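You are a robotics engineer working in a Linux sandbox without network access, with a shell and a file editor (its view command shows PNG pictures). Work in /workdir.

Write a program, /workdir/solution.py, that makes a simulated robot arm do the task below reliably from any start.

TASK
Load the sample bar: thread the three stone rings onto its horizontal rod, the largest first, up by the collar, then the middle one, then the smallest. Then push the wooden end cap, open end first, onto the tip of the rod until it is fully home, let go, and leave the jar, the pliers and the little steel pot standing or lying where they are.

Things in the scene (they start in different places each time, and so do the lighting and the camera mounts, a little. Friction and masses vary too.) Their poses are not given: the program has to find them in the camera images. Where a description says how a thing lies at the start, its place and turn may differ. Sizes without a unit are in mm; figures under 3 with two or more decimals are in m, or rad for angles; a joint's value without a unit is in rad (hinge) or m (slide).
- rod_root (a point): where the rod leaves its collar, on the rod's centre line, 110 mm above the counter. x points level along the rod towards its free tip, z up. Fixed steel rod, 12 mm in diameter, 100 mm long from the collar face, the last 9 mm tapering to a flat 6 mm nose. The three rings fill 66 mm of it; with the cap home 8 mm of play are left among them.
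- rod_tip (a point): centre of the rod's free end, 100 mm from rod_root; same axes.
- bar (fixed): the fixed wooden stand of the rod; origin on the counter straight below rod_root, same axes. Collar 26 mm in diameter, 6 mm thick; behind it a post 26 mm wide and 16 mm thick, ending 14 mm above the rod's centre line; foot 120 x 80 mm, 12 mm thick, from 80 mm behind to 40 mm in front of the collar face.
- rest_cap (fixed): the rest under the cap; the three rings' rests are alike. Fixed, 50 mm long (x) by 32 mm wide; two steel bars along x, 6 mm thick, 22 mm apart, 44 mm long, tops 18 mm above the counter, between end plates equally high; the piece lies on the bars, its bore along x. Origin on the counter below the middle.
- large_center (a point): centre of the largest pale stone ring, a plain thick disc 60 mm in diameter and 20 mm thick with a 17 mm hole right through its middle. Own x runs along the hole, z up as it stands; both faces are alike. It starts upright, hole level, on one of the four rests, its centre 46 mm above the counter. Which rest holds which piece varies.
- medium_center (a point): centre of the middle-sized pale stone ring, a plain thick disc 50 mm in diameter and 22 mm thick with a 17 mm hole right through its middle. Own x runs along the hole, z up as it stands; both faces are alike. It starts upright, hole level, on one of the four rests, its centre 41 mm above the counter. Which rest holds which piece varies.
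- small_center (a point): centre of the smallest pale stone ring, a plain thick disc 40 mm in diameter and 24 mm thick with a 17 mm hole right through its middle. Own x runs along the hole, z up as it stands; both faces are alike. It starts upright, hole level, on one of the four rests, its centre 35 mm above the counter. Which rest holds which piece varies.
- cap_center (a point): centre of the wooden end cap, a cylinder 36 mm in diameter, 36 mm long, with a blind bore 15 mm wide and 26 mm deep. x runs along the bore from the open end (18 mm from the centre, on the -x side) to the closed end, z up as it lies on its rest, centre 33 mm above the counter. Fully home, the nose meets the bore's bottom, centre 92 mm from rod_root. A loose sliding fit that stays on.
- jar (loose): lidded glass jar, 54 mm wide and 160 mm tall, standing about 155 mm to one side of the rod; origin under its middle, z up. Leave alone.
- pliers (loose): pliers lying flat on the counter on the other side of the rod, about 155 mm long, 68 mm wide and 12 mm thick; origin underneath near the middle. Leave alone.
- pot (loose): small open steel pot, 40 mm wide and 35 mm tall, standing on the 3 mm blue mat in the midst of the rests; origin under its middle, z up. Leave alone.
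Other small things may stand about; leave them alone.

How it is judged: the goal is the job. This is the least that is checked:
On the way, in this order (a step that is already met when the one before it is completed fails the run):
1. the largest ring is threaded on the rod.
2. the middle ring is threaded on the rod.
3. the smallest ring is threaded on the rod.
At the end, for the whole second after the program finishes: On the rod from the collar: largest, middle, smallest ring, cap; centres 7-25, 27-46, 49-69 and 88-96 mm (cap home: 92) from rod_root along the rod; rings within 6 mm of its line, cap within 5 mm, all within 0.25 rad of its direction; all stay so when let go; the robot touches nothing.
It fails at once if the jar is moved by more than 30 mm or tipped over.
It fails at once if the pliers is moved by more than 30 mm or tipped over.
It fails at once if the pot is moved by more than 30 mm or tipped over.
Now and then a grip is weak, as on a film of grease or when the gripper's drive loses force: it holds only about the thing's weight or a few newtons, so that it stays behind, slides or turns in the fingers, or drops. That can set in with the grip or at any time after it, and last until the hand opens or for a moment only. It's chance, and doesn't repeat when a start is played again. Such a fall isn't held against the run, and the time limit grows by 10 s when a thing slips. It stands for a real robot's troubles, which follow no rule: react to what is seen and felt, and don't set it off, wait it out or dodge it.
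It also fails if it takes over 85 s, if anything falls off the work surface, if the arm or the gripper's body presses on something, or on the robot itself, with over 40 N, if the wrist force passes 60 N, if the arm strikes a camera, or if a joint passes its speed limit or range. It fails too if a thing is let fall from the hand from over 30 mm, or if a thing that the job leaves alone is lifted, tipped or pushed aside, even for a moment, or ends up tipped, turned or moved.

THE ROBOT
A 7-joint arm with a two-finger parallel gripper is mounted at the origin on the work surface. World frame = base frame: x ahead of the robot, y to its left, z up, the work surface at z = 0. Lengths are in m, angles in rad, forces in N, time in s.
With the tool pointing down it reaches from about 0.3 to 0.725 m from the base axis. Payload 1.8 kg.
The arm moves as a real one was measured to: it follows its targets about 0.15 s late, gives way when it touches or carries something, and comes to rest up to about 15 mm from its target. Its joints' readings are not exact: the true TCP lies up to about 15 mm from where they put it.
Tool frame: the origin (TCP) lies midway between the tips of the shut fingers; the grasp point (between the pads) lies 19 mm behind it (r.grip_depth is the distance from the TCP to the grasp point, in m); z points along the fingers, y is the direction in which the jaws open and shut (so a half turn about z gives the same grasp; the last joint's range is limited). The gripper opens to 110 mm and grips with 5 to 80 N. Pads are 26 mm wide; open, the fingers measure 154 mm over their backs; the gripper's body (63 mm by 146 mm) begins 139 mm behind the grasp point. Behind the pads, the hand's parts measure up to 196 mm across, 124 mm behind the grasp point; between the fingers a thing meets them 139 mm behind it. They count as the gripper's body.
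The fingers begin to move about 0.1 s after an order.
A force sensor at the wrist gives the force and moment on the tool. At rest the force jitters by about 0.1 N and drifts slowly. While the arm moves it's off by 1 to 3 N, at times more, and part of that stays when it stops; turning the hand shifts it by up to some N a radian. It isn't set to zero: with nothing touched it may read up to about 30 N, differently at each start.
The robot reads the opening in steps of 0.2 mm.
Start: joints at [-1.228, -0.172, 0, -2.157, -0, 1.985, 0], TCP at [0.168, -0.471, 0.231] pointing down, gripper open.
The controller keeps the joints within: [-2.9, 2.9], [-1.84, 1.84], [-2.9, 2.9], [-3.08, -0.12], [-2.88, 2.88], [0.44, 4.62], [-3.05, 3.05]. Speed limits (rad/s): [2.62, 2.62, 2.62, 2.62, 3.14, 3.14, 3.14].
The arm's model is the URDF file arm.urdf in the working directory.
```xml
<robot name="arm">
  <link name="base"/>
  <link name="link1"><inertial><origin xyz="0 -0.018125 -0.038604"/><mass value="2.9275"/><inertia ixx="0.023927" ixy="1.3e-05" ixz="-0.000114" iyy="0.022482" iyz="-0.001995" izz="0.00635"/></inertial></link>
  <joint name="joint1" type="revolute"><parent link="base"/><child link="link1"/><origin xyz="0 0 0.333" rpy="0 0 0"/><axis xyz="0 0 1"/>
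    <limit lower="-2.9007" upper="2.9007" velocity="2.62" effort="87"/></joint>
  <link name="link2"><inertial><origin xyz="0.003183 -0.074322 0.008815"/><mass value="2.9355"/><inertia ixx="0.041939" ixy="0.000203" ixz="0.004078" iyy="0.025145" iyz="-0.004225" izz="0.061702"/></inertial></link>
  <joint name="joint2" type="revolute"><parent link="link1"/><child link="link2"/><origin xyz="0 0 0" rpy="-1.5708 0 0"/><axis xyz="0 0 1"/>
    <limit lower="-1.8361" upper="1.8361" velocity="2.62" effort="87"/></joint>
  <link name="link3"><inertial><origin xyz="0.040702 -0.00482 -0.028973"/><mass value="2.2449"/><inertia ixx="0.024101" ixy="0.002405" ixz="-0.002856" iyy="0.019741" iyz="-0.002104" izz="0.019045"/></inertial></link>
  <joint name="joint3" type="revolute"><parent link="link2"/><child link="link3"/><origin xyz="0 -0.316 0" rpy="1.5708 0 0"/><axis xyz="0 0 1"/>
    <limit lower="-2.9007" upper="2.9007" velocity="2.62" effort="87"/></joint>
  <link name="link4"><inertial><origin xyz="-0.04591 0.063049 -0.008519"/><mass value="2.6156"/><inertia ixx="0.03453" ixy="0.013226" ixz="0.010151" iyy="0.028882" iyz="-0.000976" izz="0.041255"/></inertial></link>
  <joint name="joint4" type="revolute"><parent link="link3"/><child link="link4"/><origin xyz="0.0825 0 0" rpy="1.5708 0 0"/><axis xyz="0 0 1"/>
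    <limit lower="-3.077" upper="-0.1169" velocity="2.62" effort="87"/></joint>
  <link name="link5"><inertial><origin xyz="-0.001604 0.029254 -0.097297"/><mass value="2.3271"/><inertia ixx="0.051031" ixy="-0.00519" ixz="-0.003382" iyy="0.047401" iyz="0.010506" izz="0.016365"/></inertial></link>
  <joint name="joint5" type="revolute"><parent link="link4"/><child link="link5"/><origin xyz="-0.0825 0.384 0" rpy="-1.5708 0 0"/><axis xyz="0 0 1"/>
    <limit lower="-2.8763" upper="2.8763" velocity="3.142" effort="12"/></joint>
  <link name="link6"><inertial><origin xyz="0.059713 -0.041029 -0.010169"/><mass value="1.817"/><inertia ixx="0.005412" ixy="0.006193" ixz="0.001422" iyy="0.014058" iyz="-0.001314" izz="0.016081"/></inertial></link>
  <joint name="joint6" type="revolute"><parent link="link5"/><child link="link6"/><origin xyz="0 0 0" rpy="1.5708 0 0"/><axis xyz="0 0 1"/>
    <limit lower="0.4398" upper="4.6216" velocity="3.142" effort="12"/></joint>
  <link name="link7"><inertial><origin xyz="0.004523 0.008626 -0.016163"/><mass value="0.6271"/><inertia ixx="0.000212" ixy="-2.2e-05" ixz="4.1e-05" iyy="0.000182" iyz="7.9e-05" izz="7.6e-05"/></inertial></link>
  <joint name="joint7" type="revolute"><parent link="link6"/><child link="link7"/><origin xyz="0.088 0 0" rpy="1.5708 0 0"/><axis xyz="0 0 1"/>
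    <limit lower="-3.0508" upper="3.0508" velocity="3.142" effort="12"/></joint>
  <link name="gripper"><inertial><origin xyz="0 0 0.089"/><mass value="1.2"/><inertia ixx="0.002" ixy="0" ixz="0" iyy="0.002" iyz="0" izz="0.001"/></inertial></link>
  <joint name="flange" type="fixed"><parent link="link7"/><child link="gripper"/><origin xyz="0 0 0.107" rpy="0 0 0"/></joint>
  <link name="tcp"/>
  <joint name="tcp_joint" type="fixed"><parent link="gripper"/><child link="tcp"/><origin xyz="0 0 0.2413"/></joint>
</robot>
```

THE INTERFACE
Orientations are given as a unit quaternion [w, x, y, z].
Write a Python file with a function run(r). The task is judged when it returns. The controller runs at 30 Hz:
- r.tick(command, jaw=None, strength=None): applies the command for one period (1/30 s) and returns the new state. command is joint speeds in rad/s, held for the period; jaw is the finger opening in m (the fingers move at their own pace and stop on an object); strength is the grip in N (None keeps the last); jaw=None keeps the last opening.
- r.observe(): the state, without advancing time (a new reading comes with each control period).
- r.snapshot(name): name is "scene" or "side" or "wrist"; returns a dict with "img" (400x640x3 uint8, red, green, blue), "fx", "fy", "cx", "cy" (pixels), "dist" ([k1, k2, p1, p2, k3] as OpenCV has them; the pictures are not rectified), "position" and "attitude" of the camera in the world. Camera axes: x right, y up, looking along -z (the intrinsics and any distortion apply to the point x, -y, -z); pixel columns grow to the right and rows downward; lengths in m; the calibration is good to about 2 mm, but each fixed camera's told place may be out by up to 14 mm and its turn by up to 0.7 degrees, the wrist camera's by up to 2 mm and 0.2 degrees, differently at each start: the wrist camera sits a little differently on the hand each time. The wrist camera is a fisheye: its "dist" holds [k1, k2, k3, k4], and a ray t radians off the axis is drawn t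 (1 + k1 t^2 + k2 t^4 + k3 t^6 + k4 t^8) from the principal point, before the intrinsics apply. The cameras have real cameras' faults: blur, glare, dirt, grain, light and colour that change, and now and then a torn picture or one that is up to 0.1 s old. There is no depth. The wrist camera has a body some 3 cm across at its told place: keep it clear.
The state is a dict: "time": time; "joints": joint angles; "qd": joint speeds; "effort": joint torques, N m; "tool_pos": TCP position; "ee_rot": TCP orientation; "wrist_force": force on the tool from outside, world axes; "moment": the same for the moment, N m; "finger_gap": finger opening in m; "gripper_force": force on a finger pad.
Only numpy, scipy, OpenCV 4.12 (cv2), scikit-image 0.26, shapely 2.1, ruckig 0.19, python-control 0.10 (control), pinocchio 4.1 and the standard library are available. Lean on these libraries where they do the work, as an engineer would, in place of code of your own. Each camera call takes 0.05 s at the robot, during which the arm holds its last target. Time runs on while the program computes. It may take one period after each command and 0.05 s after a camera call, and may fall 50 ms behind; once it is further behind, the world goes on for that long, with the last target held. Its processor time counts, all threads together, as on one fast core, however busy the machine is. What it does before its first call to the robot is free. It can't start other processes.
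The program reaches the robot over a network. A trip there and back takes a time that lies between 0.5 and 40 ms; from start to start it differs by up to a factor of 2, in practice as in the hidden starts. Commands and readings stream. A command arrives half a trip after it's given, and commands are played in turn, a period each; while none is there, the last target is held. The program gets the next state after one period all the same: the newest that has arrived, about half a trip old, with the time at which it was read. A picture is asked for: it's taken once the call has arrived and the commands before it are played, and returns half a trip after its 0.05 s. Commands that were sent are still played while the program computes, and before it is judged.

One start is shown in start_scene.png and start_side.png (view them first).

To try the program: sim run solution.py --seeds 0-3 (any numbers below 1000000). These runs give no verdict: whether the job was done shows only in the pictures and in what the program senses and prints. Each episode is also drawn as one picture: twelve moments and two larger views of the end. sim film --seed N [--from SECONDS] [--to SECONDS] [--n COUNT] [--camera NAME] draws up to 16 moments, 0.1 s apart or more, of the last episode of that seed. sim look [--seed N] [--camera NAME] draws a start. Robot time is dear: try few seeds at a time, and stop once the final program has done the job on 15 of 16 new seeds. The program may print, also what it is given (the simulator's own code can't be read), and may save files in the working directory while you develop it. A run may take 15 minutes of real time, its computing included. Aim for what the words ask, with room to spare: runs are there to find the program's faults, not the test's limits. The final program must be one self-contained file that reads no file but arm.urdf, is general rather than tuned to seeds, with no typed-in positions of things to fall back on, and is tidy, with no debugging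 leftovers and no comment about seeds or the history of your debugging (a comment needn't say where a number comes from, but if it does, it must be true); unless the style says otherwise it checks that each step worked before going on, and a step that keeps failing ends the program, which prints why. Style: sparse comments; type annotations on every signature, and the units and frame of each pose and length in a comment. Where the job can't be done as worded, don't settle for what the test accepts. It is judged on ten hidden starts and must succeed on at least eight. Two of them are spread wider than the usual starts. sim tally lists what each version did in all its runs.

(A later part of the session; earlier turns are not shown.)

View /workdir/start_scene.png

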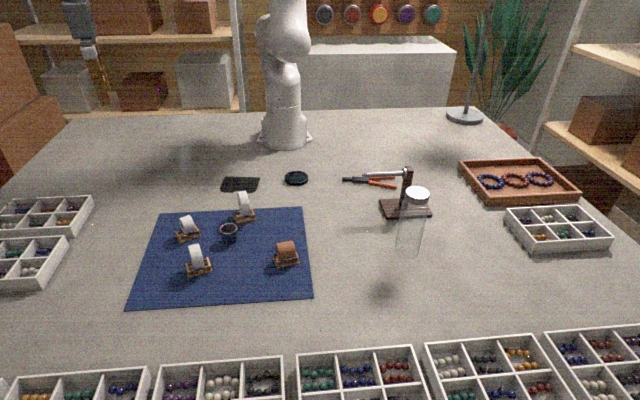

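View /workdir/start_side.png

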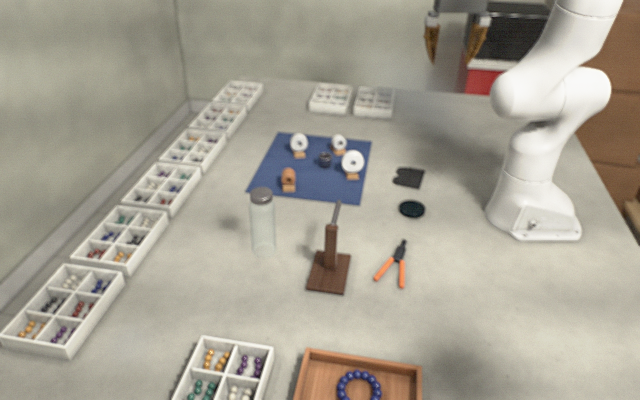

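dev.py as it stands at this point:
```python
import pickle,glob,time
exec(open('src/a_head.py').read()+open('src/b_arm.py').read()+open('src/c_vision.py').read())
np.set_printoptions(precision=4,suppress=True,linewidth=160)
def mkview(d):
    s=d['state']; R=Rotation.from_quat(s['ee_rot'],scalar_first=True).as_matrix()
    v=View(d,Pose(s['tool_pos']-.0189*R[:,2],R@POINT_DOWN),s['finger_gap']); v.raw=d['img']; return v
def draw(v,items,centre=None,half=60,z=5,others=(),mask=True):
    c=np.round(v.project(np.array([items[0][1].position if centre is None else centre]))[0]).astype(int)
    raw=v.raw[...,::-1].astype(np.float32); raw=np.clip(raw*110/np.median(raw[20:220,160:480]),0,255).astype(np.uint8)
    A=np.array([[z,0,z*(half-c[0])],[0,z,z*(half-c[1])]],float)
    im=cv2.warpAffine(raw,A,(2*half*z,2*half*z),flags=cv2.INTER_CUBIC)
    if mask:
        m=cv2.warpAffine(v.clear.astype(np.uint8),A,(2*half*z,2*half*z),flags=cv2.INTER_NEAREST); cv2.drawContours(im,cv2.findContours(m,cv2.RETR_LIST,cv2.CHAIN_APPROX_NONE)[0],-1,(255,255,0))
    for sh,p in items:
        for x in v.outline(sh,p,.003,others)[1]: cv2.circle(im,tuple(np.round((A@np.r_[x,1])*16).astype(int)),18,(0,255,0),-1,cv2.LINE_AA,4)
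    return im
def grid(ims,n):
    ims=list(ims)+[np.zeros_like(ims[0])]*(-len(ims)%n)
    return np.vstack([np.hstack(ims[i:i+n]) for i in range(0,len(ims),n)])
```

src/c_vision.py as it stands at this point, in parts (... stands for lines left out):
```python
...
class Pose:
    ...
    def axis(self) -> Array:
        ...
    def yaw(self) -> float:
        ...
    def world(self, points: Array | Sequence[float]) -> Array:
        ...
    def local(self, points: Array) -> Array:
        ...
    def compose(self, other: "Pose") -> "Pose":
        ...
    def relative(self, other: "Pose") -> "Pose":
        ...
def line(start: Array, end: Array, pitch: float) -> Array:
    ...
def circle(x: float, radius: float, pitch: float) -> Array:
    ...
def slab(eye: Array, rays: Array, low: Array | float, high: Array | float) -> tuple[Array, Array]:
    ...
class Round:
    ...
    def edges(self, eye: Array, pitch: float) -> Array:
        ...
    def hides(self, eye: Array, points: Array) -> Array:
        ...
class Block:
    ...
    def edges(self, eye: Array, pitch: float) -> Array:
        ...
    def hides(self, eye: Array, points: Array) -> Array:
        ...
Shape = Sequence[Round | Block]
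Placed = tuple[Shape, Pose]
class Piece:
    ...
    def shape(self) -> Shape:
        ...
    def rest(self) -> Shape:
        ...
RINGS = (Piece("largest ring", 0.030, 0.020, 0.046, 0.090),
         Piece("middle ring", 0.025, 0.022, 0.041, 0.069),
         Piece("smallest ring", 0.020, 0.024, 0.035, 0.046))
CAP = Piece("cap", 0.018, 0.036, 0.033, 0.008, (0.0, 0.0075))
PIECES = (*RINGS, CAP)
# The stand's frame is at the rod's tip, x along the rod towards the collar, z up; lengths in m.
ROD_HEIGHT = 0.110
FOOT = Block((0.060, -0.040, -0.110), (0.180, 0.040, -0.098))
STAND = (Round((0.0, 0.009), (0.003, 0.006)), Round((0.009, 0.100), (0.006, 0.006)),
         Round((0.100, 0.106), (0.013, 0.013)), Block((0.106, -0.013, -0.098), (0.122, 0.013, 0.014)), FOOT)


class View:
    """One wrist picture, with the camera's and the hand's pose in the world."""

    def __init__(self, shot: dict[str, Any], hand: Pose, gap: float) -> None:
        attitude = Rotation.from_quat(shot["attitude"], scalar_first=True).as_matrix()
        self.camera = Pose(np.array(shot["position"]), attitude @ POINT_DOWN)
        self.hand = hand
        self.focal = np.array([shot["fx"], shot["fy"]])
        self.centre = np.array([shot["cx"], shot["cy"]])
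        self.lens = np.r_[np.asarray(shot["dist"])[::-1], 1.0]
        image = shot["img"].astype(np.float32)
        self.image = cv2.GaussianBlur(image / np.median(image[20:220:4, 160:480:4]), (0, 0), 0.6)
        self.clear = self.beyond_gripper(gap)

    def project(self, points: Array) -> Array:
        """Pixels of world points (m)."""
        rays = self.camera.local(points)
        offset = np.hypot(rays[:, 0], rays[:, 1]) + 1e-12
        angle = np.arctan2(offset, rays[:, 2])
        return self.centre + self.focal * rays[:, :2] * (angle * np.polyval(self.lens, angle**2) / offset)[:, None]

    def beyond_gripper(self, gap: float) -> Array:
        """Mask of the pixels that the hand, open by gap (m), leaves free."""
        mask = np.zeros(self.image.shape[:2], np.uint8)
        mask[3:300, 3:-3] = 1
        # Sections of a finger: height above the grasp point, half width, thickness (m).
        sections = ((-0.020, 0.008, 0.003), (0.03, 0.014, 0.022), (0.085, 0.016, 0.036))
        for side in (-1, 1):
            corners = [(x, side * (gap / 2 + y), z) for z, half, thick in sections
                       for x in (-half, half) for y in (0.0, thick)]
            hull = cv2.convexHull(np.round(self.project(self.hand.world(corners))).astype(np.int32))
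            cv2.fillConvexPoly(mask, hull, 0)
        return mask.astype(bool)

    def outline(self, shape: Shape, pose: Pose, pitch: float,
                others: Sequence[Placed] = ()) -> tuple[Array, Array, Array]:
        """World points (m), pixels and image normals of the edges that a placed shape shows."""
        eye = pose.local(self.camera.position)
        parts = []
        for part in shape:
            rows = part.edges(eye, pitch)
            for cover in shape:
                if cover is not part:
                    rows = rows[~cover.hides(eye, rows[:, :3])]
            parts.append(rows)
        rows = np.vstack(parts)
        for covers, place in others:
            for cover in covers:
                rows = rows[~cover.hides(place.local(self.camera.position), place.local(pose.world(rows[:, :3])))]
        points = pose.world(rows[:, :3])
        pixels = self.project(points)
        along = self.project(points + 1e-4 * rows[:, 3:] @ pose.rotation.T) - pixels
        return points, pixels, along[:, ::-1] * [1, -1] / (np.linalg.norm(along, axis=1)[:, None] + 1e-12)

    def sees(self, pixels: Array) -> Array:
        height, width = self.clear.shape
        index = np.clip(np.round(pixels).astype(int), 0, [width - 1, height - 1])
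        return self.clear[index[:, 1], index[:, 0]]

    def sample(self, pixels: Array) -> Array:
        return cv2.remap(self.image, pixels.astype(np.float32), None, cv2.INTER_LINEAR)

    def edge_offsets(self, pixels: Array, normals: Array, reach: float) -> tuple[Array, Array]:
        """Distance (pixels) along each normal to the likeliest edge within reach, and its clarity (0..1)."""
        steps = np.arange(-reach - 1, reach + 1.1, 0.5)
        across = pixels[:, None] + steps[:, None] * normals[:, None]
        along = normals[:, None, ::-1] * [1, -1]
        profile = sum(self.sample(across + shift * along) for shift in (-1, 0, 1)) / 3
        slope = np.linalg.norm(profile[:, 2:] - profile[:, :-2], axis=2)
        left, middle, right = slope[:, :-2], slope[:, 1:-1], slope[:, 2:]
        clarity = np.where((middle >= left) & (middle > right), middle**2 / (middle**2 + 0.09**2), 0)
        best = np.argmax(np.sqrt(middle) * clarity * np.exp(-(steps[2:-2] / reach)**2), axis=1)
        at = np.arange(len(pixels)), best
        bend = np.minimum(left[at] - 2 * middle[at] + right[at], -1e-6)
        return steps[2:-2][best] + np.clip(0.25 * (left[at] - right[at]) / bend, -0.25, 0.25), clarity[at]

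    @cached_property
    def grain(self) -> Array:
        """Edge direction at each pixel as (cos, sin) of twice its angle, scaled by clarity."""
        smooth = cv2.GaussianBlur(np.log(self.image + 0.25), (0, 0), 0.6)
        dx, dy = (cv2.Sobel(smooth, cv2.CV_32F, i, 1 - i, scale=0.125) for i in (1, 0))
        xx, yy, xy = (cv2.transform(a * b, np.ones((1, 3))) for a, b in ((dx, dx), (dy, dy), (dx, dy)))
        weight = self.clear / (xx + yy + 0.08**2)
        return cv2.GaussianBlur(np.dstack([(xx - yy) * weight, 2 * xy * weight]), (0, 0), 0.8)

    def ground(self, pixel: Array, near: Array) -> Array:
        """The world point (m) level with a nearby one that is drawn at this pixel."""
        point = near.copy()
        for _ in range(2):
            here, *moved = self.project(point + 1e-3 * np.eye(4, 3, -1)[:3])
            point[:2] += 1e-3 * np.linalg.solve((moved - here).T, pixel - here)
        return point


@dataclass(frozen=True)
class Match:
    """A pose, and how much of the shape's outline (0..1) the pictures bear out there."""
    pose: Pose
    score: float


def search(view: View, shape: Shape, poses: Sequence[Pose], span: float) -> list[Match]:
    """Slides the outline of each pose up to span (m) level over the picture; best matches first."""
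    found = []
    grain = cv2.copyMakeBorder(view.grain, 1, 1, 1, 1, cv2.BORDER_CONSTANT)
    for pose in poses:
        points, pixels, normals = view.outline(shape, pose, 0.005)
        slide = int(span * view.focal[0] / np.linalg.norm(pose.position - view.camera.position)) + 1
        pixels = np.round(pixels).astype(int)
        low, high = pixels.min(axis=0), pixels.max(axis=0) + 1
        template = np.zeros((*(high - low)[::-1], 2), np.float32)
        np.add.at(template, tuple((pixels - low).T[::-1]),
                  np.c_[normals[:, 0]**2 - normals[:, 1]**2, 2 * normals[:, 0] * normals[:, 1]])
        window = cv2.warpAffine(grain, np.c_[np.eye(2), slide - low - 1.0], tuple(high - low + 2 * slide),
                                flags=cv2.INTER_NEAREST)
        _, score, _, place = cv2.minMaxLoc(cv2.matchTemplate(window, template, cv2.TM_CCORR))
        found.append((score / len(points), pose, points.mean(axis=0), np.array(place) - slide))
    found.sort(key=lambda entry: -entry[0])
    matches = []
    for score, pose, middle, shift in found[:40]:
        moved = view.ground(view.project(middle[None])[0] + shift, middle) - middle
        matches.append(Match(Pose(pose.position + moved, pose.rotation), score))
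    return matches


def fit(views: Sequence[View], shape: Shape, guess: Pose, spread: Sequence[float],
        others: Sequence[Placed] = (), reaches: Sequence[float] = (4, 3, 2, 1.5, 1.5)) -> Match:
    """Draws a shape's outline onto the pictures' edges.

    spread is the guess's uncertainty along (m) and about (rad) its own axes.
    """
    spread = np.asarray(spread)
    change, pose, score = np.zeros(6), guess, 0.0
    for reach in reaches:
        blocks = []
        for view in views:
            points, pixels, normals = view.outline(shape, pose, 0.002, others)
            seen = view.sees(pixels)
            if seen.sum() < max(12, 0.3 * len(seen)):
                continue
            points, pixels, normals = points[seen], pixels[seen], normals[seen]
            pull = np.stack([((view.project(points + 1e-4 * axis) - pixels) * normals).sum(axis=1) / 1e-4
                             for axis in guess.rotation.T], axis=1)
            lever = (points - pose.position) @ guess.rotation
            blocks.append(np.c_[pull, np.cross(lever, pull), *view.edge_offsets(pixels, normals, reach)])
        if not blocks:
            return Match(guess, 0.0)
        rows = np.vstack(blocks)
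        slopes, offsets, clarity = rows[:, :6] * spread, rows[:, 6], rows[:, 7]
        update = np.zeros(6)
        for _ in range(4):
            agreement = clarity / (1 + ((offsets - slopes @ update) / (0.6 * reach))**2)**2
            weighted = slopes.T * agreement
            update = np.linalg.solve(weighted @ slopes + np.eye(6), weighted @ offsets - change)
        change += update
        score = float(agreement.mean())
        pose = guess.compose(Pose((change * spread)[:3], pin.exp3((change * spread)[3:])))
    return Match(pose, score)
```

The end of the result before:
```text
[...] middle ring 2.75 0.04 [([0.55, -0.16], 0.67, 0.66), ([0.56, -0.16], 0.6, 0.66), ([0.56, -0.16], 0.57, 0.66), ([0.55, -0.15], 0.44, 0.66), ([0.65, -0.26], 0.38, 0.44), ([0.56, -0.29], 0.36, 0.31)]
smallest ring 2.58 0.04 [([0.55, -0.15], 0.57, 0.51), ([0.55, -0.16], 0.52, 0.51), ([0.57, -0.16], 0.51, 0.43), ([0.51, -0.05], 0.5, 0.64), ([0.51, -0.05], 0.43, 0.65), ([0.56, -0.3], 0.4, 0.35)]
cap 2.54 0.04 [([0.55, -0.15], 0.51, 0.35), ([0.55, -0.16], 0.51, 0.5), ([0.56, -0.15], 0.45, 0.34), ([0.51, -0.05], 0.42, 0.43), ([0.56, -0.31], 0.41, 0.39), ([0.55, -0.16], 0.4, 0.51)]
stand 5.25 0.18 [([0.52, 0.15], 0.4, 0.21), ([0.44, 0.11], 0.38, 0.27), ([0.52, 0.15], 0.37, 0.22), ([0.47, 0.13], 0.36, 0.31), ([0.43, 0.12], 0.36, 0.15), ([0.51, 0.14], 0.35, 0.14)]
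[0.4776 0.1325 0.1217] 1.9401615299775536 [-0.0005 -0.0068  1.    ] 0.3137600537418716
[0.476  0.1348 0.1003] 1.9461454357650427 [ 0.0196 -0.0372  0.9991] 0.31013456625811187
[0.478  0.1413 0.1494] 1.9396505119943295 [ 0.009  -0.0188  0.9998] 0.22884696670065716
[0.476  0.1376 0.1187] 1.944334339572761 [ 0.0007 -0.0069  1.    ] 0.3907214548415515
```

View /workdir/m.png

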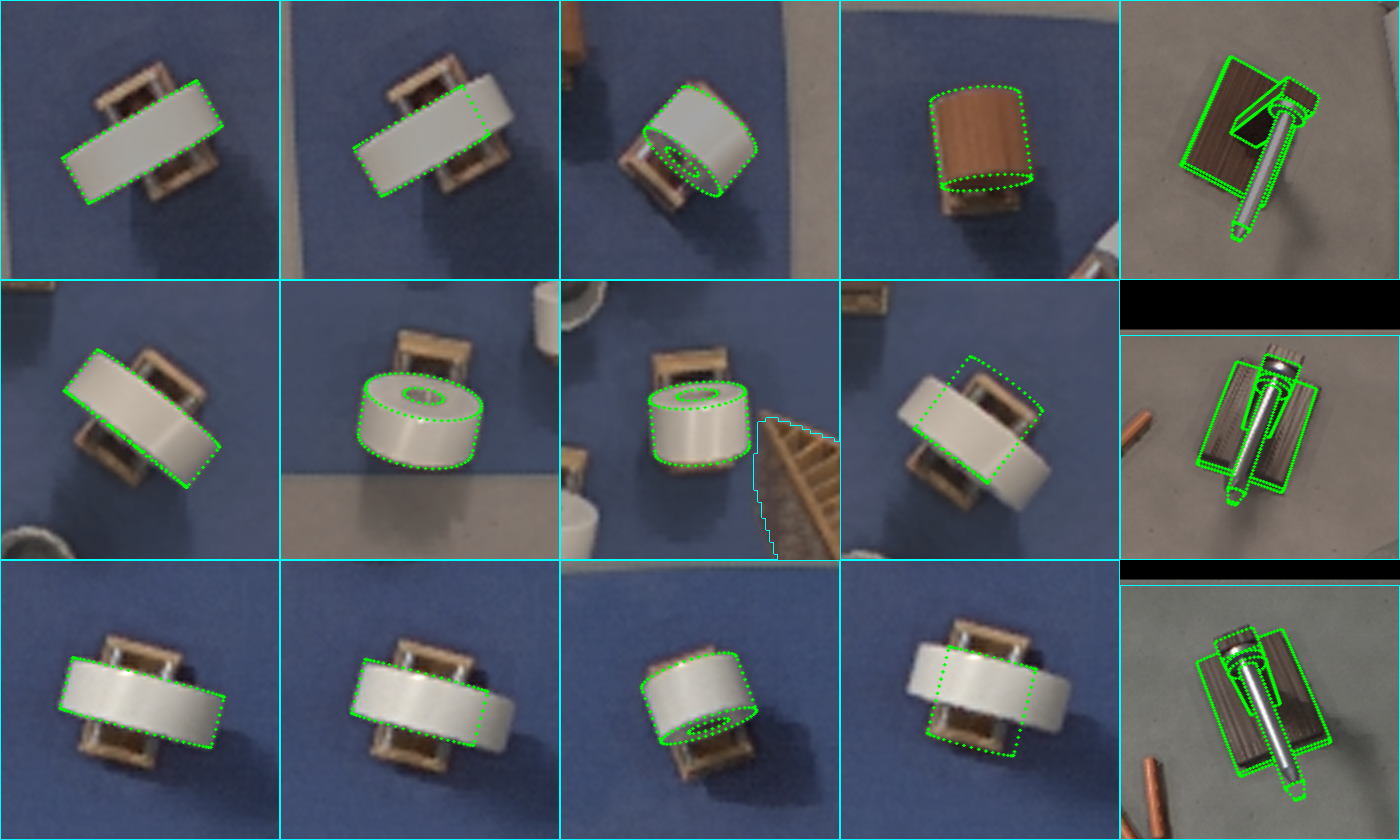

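```bash
cd /workdir; cat > t2.py <<'E'
exec(open('dev.py').read())
import cProfile,pstats
ims=[]
G=[(.6118,.093,1.163),(.538,.174,1.24),(.477,.135,1.94)]
for f,g in zip(sorted(glob.glob('data/p1*')),G):
    W=[mkview(d) for d in pickle.load(open(f,'rb'))[1] if d['name']=='wrist']
    for v in (W[5],W[7]):
        m=fit([v],STAND,Pose(np.array([*g[:2],.11]),turn(g[2])),[.01,.01,.01,.01,.01,.3],reaches=(6,5,4,4,3,3,3,2,2,2,1.5,1.5)); print(m.pose.position,m.score)
        ims.append(draw(v,[(STAND,m.pose)],centre=m.pose.world([.09,0,-.04]),half=75,z=4))
cv2.imwrite('m.png',grid(ims,3))
pc=RINGS[0]
poses=[Pose(np.array([x,y,pc.rest_height]),turn(a)) for x in np.arange(.38,.72,.07) for y in np.arange(-.33,0.03,.07) for a in np.arange(0,np.pi,np.pi/12)]
cProfile.run('search(W[1],pc.shape,poses,.04)','/tmp/pr'); pstats.Stats('/tmp/pr').sort_stats('tottime').print_stats(8)
E
export OMP_NUM_THREADS=1 OPENBLAS_NUM_THREADS=1;python3 t2.py
```

View /workdir/m.png

```text
[0.6078 0.0961 0.1184] 0.40288605102841657
[0.6138 0.0987 0.1096] 0.514846377506287
[0.5382 0.1772 0.1121] 0.4651762015035761
[0.5425 0.185  0.098 ] 0.4178652177102177
[0.4726 0.1426 0.0983] 0.37690378474020353
[0.4781 0.1356 0.108 ] 0.3476764305731318
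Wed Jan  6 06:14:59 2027    /tmp/pr

         203911 function calls in 2.991 seconds

   Ordered by: internal time
   List reduced from 118 to 8 due to restriction <8>

   ncalls  tottime  percall  cumtime  percall filename:lineno(function)
      360    2.485    0.007    2.485    0.007 {matchTemplate}
      360    0.034    0.000    0.034    0.000 {warpAffine}
        1    0.034    0.034    2.991    2.991 <string>:399(search)
      360    0.031    0.000    0.252    0.001 <string>:213(edges)
     1064    0.022    0.000    0.122    0.000 <string>:193(circle)
      840    0.019    0.000    0.044    0.000 <string>:312(project)
```

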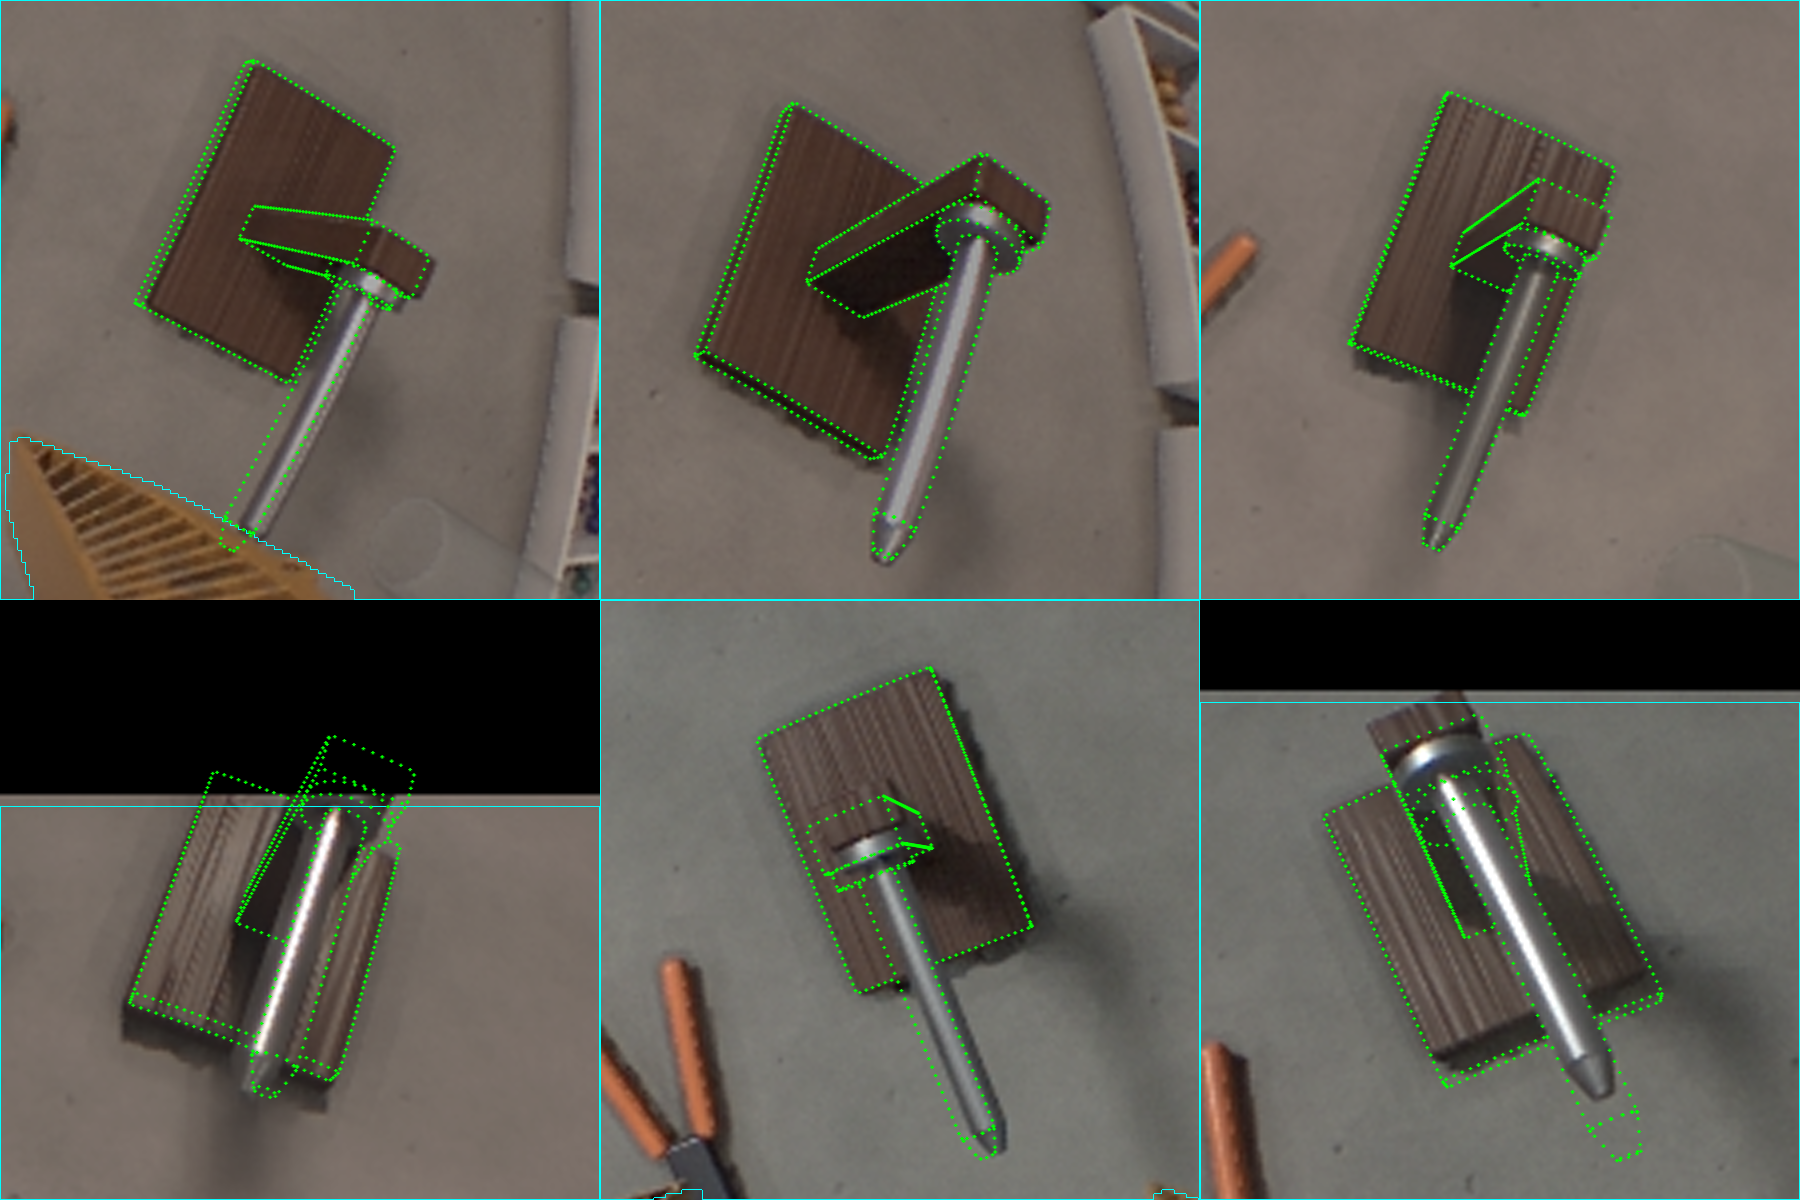

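```bash
cd /workdir; python3 - <<'E'
s=open('src/c_vision.py').read()
s=s[:s.index('class View:')]+'''class View:
    """One wrist picture, with the camera's and the hand's pose in the world."""

    def __init__(self, shot: dict[str, Any], hand: Pose, gap: float) -> None:
        attitude = Rotation.from_quat(shot["attitude"], scalar_first=True).as_matrix()
        self.camera = Pose(np.array(shot["position"]), attitude @ POINT_DOWN)
        self.hand = hand
        self.matrix = np.array([[shot["fx"], 0, shot["cx"]], [0, shot["fy"], shot["cy"]], [0, 0, 1.0]])
        self.lens = np.asarray(shot["dist"], float)
        image = shot["img"].astype(np.float32)
        self.image = cv2.GaussianBlur(image / np.median(image[20:220:4, 160:480:4]), (0, 0), 0.6)
        self.clear = self.beyond_gripper(gap)

    def project(self, points: Array) -> Array:
        """Pixels of world points (m)."""
        rays = self.camera.local(points)
        flat = rays[:, :2] / np.maximum(rays[:, 2:], 1e-3)
        return cv2.fisheye.distortPoints(flat[None], self.matrix, self.lens)[0]

    def ground(self, pixels: Array, height: float) -> Array:
        """World points (m) at this height that are drawn at the pixels."""
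        flat = cv2.fisheye.undistortPoints(np.array([pixels], float), self.matrix, self.lens)[0]
        rays = np.c_[flat, np.ones(len(flat))] @ self.camera.rotation.T
        return self.camera.position + rays * (height - self.camera.position[2]) / np.minimum(rays[:, 2:], -1e-3)

    def scale(self, point: Array) -> float:
        """Pixels per m at a world point."""
        return self.matrix[0, 0] / np.linalg.norm(point - self.camera.position)

    def beyond_gripper(self, gap: float) -> Array:
        """Mask of the pixels that the hand, open by gap (m), leaves free."""
        mask = np.zeros(self.image.shape[:2], np.uint8)
        mask[3:300, 3:-3] = 1
        # Sections of a finger: height above the grasp point, half width, thickness (m).
        sections = ((-0.020, 0.008, 0.003), (0.03, 0.014, 0.022), (0.085, 0.016, 0.036))
        for side in (-1, 1):
            corners = [(x, side * (gap / 2 + y), z) for z, half, thick in sections
                       for x in (-half, half) for y in (0.0, thick)]
            hull = cv2.convexHull(np.round(self.project(self.hand.world(corners))).astype(np.int32))
            cv2.fillConvexPoly(mask, hull, 0)
        return mask.astype(bool)

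    def sees(self, pixels: Array) -> Array:
        return pick(self.clear, pixels)

    def outline(self, shape: Shape, pose: Pose, pitch: float,
                others: Sequence[Placed] = ()) -> tuple[Array, Array, Array]:
        """World points (m) on the edges that a placed shape shows, their pixels, and pixel steps along them."""
        eye = pose.local(self.camera.position)
        parts = []
        for part in shape:
            rows = part.edges(eye, pitch)
            for cover in shape:
                if cover is not part:
                    rows = rows[~cover.hides(eye, rows[:, :3])]
            parts.append(rows)
        rows = np.vstack(parts)
        points = pose.world(rows[:, :3])
        pixels = self.project(points)
        steps = self.project(points + pitch * rows[:, 3:] @ pose.rotation.T) - pixels
        shown = np.ones(len(points), bool)
        for covers, place in others:
            for cover in covers:
                shown &= ~cover.hides(place.local(self.camera.position), place.local(points))
        return points[shown], pixels[shown], steps[shown]

    def edges_near(self, pixels: Array, normals: Array, reach: float) -> tuple[Array, Array]:
        """The four clearest edges within reach along each normal: offsets (pixels) and clarity (0..1)."""
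        steps = np.arange(-reach - 1, reach + 1.1, 0.5)
        across = pixels[:, None] + steps[:, None] * normals[:, None]
        along = normals[:, None, ::-1] * [1, -1]
        profile = np.mean([cv2.remap(self.image, (across + shift * along).astype(np.float32), None, cv2.INTER_LINEAR)
                           for shift in (-1.5, 0, 1.5)], axis=0)
        slope = np.linalg.norm(profile[:, 2:] - profile[:, :-2], axis=2)
        left, middle, right = slope[:, :-2], slope[:, 1:-1], slope[:, 2:]
        clarity = np.where((middle >= left) & (middle > right), middle**2 / (middle**2 + 0.09**2), 0)
        offsets = steps[2:-2] + 0.25 * (left - right) / np.minimum(left - 2 * middle + right, -1e-6)
        best = np.argsort(-clarity, axis=1)[:, :4]
        return np.take_along_axis(np.clip(offsets, -99, 99), best, 1), np.take_along_axis(clarity, best, 1)

    @cached_property
    def paleness(self) -> Array:
        return np.log(np.minimum(self.image[..., 0], self.image[..., 2]) + 0.2)

    @cached_property
    def redness(self) -> Array:
        return np.log((self.image[..., 0] + 0.2) / (self.image[..., 1:].mean(axis=2) + 0.2))

    @cached_property
    def brownness(self) -> Array:
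        return self.redness - np.log(self.image[..., 2] + 0.2)


def pick(image: Array, pixels: Array) -> Array:
    index = np.clip(np.round(pixels).astype(int), 0, [image.shape[1] - 1, image.shape[0] - 1])
    return image[index[..., 1], index[..., 0]]


def normals_of(steps: Array) -> Array:
    return steps[:, ::-1] * [1, -1] / (np.linalg.norm(steps, axis=1)[:, None] + 1e-9)


@dataclass(frozen=True)
class Match:
    """A pose, and how much of the shape's outline (0..1) the pictures bear out there."""
    pose: Pose
    score: float


def blobs(view: View, feature: Array, height: float, least: float, most: float) -> list[Array]:
    """World points (m) within reach where the feature stands out over a width from least to most (m)."""
    scale = view.scale(np.r_[view.camera.position[:2], height])
    small, large = (2 * round(width * scale / 2) + 1 for width in (least, most))
    masked = np.where(view.clear, cv2.blur(feature, (3, 3)), np.median(feature[::8, ::8]))
    solid = cv2.morphologyEx(masked, cv2.MORPH_OPEN, cv2.getStructuringElement(cv2.MORPH_ELLIPSE, (small, small)))
    raised = cv2.morphologyEx(solid, cv2.MORPH_TOPHAT, np.ones((large, large), np.uint8))
    raised = cv2.GaussianBlur(raised, (0, 0), 0.4 * small)
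    peaks = (raised == cv2.dilate(raised, np.ones((2 * small, 2 * small), np.uint8))) & (raised > 0.06) & view.clear
    pixels = np.argwhere(peaks)[np.argsort(-raised[peaks]), ::-1]
    if not len(pixels):
        return []
    return [point for point in view.ground(pixels, height)
            if 0.25 < np.hypot(*point[:2]) < 0.78 and np.hypot(*(point - view.camera.position)[:2]) < 0.3]


def slide(view: View, feature: Array, shape: Shape, pose: Pose, span: float, contrast: float) -> Match:
    """Shifts a convex shape level by up to span (m) to where the feature best fills its silhouette."""
    points, pixels, steps = view.outline(shape, pose, 0.004)
    middle = points.mean(axis=0)
    centre = view.project(middle[None])[0]
    normals = normals_of(steps)
    normals *= np.sign(((pixels - centre) * normals).sum(axis=1))[:, None]
    outer = (normals @ pixels.T).max(axis=1) - (normals * pixels).sum(axis=1) < 0.7
    weights = np.linalg.norm(steps[outer], axis=1)
    count = round(span * view.scale(middle) / 1.5)
    shifts = 1.5 * np.mgrid[-count:count + 1, -count:count + 1].reshape(2, -1).T
    inside, outside = (pick(feature, shifts[:, None] + (pixels + side * normals)[outer]) for side in (-2, 2))
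    drop = inside - outside - np.abs(inside - np.median(inside, axis=1)[:, None])
    scores = np.clip(drop / contrast, -0.3, 1) @ weights / weights.sum()
    moved = view.ground([centre + shifts[scores.argmax()]], middle[2])[0] - middle
    return Match(Pose(pose.position + moved, pose.rotation), float(scores.max()))


def fit(views: Sequence[View], shape: Shape, guess: Pose, spread: Sequence[float],
        others: Sequence[Placed] = (), reach: float = 6.0) -> Match:
    """Draws a shape's outline onto the pictures' edges, from many starts up to reach (pixels) away.

    spread is the guess's uncertainty along (m) and about (rad) its own axes.
    """
    spread = np.asarray(spread)
    change, pose, score = np.zeros(6), guess, 0.0
    for starts, span, widths in ((48, reach, (2.2, 1.8, 1.4, 1.1, 0.9, 0.7)), (12, 4, (1.2, 1, 0.8, 0.7, 0.7)),
                                 (1, 3, (0.8, 0.7, 0.7))):
        blocks = []
        for view in views:
            points, pixels, steps = view.outline(shape, pose, 0.002 if starts == 1 else 0.003, others)
            seen = view.sees(pixels)
            if seen.sum() < max(10, 0.3 * len(seen)):
                continue
            points, pixels, normals = points[seen], pixels[seen], normals_of(steps[seen])
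            pull = np.stack([((view.project(points + 1e-4 * axis) - pixels) * normals).sum(axis=1) / 1e-4
                             for axis in guess.rotation.T], axis=1)
            lever = (points - pose.position) @ guess.rotation
            blocks.append(np.c_[np.c_[pull, np.cross(lever, pull)] * spread, *view.edges_near(pixels, normals, span),
                                np.linalg.norm(steps[seen], axis=1)])
        if not blocks:
            return Match(guess, 0.0)
        rows = np.vstack(blocks).astype(np.float32)
        slopes, offsets, clarity = rows[:, :6], rows[:, 6:10].T[:, None], rows[:, 10:14].T[:, None]
        lengths = rows[:, 14] / 3
        # Starts are scattered so that each moves the outline by about a third of the span.
        scatter = np.linalg.cholesky(np.linalg.inv(slopes.T @ slopes / len(rows) * (6 / span)**2 + np.eye(6)))
        updates = (np.random.default_rng(0).normal(size=(starts, 6)) @ scatter.T).astype(np.float32)
        updates[0] = 0
        products = (slopes[:, :, None] * slopes[:, None]).reshape(-1, 36)
        for width in widths:
            support = clarity * np.exp(-0.5 * ((offsets - updates @ slopes.T) / width)**2)
            shares = support * lengths / (support.sum(axis=0) + 0.3)
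            normal = (shares.sum(axis=0) @ products).reshape(-1, 6, 6) + np.eye(6)
            wanted = (shares * offsets).sum(axis=0) @ slopes - change
            updates = np.linalg.solve(normal, wanted[..., None])[..., 0].astype(np.float32)
        totals = support.max(axis=0) @ lengths
        best = np.argmax(totals - 0.5 * ((updates + change)**2).sum(axis=1))
        change += updates[best]
        score = float(totals[best] / lengths.sum())
        pose = guess.compose(Pose((change * spread)[:3], pin.exp3((change * spread)[3:])))
    return Match(pose, score)


def find_stand(view: View) -> Match | None:
    """The best match for the stand anywhere in a picture."""
    tries = []
    for point in blobs(view, view.brownness, 0.012, 0.02, 0.13)[:5]:
        for yaw in np.arange(0, np.pi, np.pi / 18):
            tip = point + turn(yaw) @ [-0.12, 0, 0.098]
            tries.append(slide(view, view.brownness, [FOOT], Pose(tip, turn(yaw)), 0.035, 0.3))
    half_turn = Pose(np.array([0.24, 0, 0]), turn(np.pi))
    guesses = [pose for match in sorted(tries, key=lambda match: -match.score)[:2]
               for pose in (match.pose, match.pose.compose(half_turn))]
    matches = [fit([view], STAND, pose, [0.02, 0.02, 0.008, 0.01, 0.01, 0.15], reach=10) for pose in guesses]
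    return max(matches, key=lambda match: match.score, default=None)


def find_piece(view: View, piece: Piece, height: float, rotations: Sequence[Array],
               allowed: Callable[[Array], bool]) -> Match | None:
    """The best match for a piece with its centre at this height (m), in one of the rotations."""
    feature, contrast = (view.redness, 0.15) if piece is CAP else (view.paleness, 0.2)
    points = [point for point in blobs(view, feature, height + 0.01, 0.014, 0.08) if allowed(point)]
    tries = [slide(view, feature, piece.shape, Pose(np.r_[point[:2], height], rotation), 0.012, contrast)
             for point in points[:4] for rotation in rotations]
    return max(tries, key=lambda match: match.score, default=None)


'''
open('src/c_vision.py','w').write(s)
E
cat > t1.py <<'E'
exec(open('dev.py').read())
ims=[]
for f in sorted(glob.glob('data/p1*')):
    W=[mkview(d) for d in pickle.load(open(f,'rb'))[1] if d['name']=='wrist']
    v=W[1]; taken=[]
    for pc in PIECES:
        t=time.time()
        m=find_piece(v,pc,pc.rest_height,[turn(a) for a in np.arange(0,np.pi,np.pi/12)],lambda p:all(np.linalg.norm(p-q)>.045 for q in taken)); t1=time.time()-t
        taken.append(m.pose.position)
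        b=fit([v],pc.shape,m.pose,[.01,.01,.005,1e-4,.01,.3])
        print(pc.name,round(t1,2),round(time.time()-t-t1,2),round(m.score,2),round(b.score,2),b.pose.position)
        ims.append(draw(v,[(pc.shape,b.pose)],half=35,z=4))
    v=W[4];t=time.time(); b=find_stand(v)
    print('stand',round(time.time()-t,2),b.score)
    ims.append(draw(v,[(STAND,b.pose)],centre=b.pose.world([.09,0,-.04]),half=70,z=2))
    for v in W[4:]:
        m=fit([v],STAND,b.pose,[.01,.01,.01,.01,.01,.1],reach=10); print(m.pose.position,m.pose.yaw,m.pose.rotation[2],m.score)
cv2.imwrite('m2.png',grid(ims,5))
E
export OMP_NUM_THREADS=1 OPENBLAS_NUM_THREADS=1;python3 t1.py; sed -i 's/,reaches=([^)]*)/,reach=10/; /^pc=/,$d' t2.py; python3 t2.py
```

View /workdir/m.png

View /workdir/m2.png

```text
largest ring 0.1 0.01 1.0 0.96 [ 0.4547 -0.1788  0.0464]
middle ring 0.08 0.01 0.95 0.63 [ 0.6378 -0.2516  0.0452]
smallest ring 0.07 0.01 0.81 0.72 [ 0.6416 -0.1008  0.0351]
cap 0.08 0.01 0.92 0.65 [ 0.5746 -0.0527  0.0318]
stand 0.61 0.6056731343269348
[0.6118 0.0928 0.1101] 1.163906086955265 [-0.0175 -0.0157  0.9997] 0.6021339893341064
[0.6167 0.0936 0.1111] 1.1562883374625668 [-0.0092 -0.0169  0.9998] 0.6034126877784729
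[0.6181 0.0939 0.1144] 1.1558525811967681 [-0.0055 -0.0162  0.9999] 0.6414186954498291
[0.613  0.0978 0.1104] 1.1663893279936381 [-0.0161 -0.0129  0.9998] 0.5759925246238708
largest ring 0.08 0.01 0.89 0.83 [ 0.5371 -0.1378  0.0439]
middle ring 0.07 0.01 1.0 0.78 [ 0.4798 -0.3051  0.0361]
smallest ring 0.07 0.01 1.0 0.71 [ 0.5495 -0.2606  0.0315]
cap 0.06 0.01 0.9 0.58 [ 0.4886 -0.0502  0.0298]
stand 0.57 0.4903362989425659
[0.535  0.1765 0.1061] 1.2188432740604407 [-0.007  -0.0232  0.9997] 0.6107580065727234
[0.5364 0.1712 0.1122] 1.2294046845003859 [-0.0089 -0.0256  0.9996] 0.4647293984889984
[0.5404 0.1775 0.11  ] 1.2180007097281593 [ 0.0011 -0.0184  0.9998] 0.5501676201820374
[0.5315 0.1703 0.1093] 1.240006736167741 [ 0.0112 -0.0245  0.9996] 0.4880557656288147
largest ring 0.08 0.01 0.91 0.94 [ 0.5583 -0.156   0.0455]
middle ring 0.07 0.01 0.54 0.53 [ 0.5171 -0.0563  0.0414]
smallest ring 0.07 0.01 0.69 0.51 [ 0.5613 -0.3099  0.0355]
cap 0.06 0.01 0.76 0.5 [ 0.6538 -0.264   0.0309]
stand 0.56 0.5635964274406433
[0.4727 0.1484 0.1043] 1.9555186498879613 [-0.0253  0.0086  0.9996] 0.5671298503875732
[0.4759 0.1481 0.1093] 1.949019621141674 [-0.0199  0.0015  0.9998] 0.5645109415054321
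[0.4775 0.148  0.1099] 1.9532437586599114 [-0.0151 -0.009   0.9998] 0.5934485793113708
[0.4708 0.1546 0.1049] 1.952319754161343 [-0.0368 -0.0033  0.9993] 0.5334920883178711
[0.6181 0.0933 0.1087] 0.6034243702888489
[0.6131 0.0977 0.1102] 0.572503924369812
[0.5388 0.1776 0.1101] 0.5459140539169312
[0.5345 0.1804 0.1097] 0.6081812977790833
[0.4764 0.144  0.0982] 0.5439805388450623
[0.476  0.1377 0.1178] 0.4430103302001953
```

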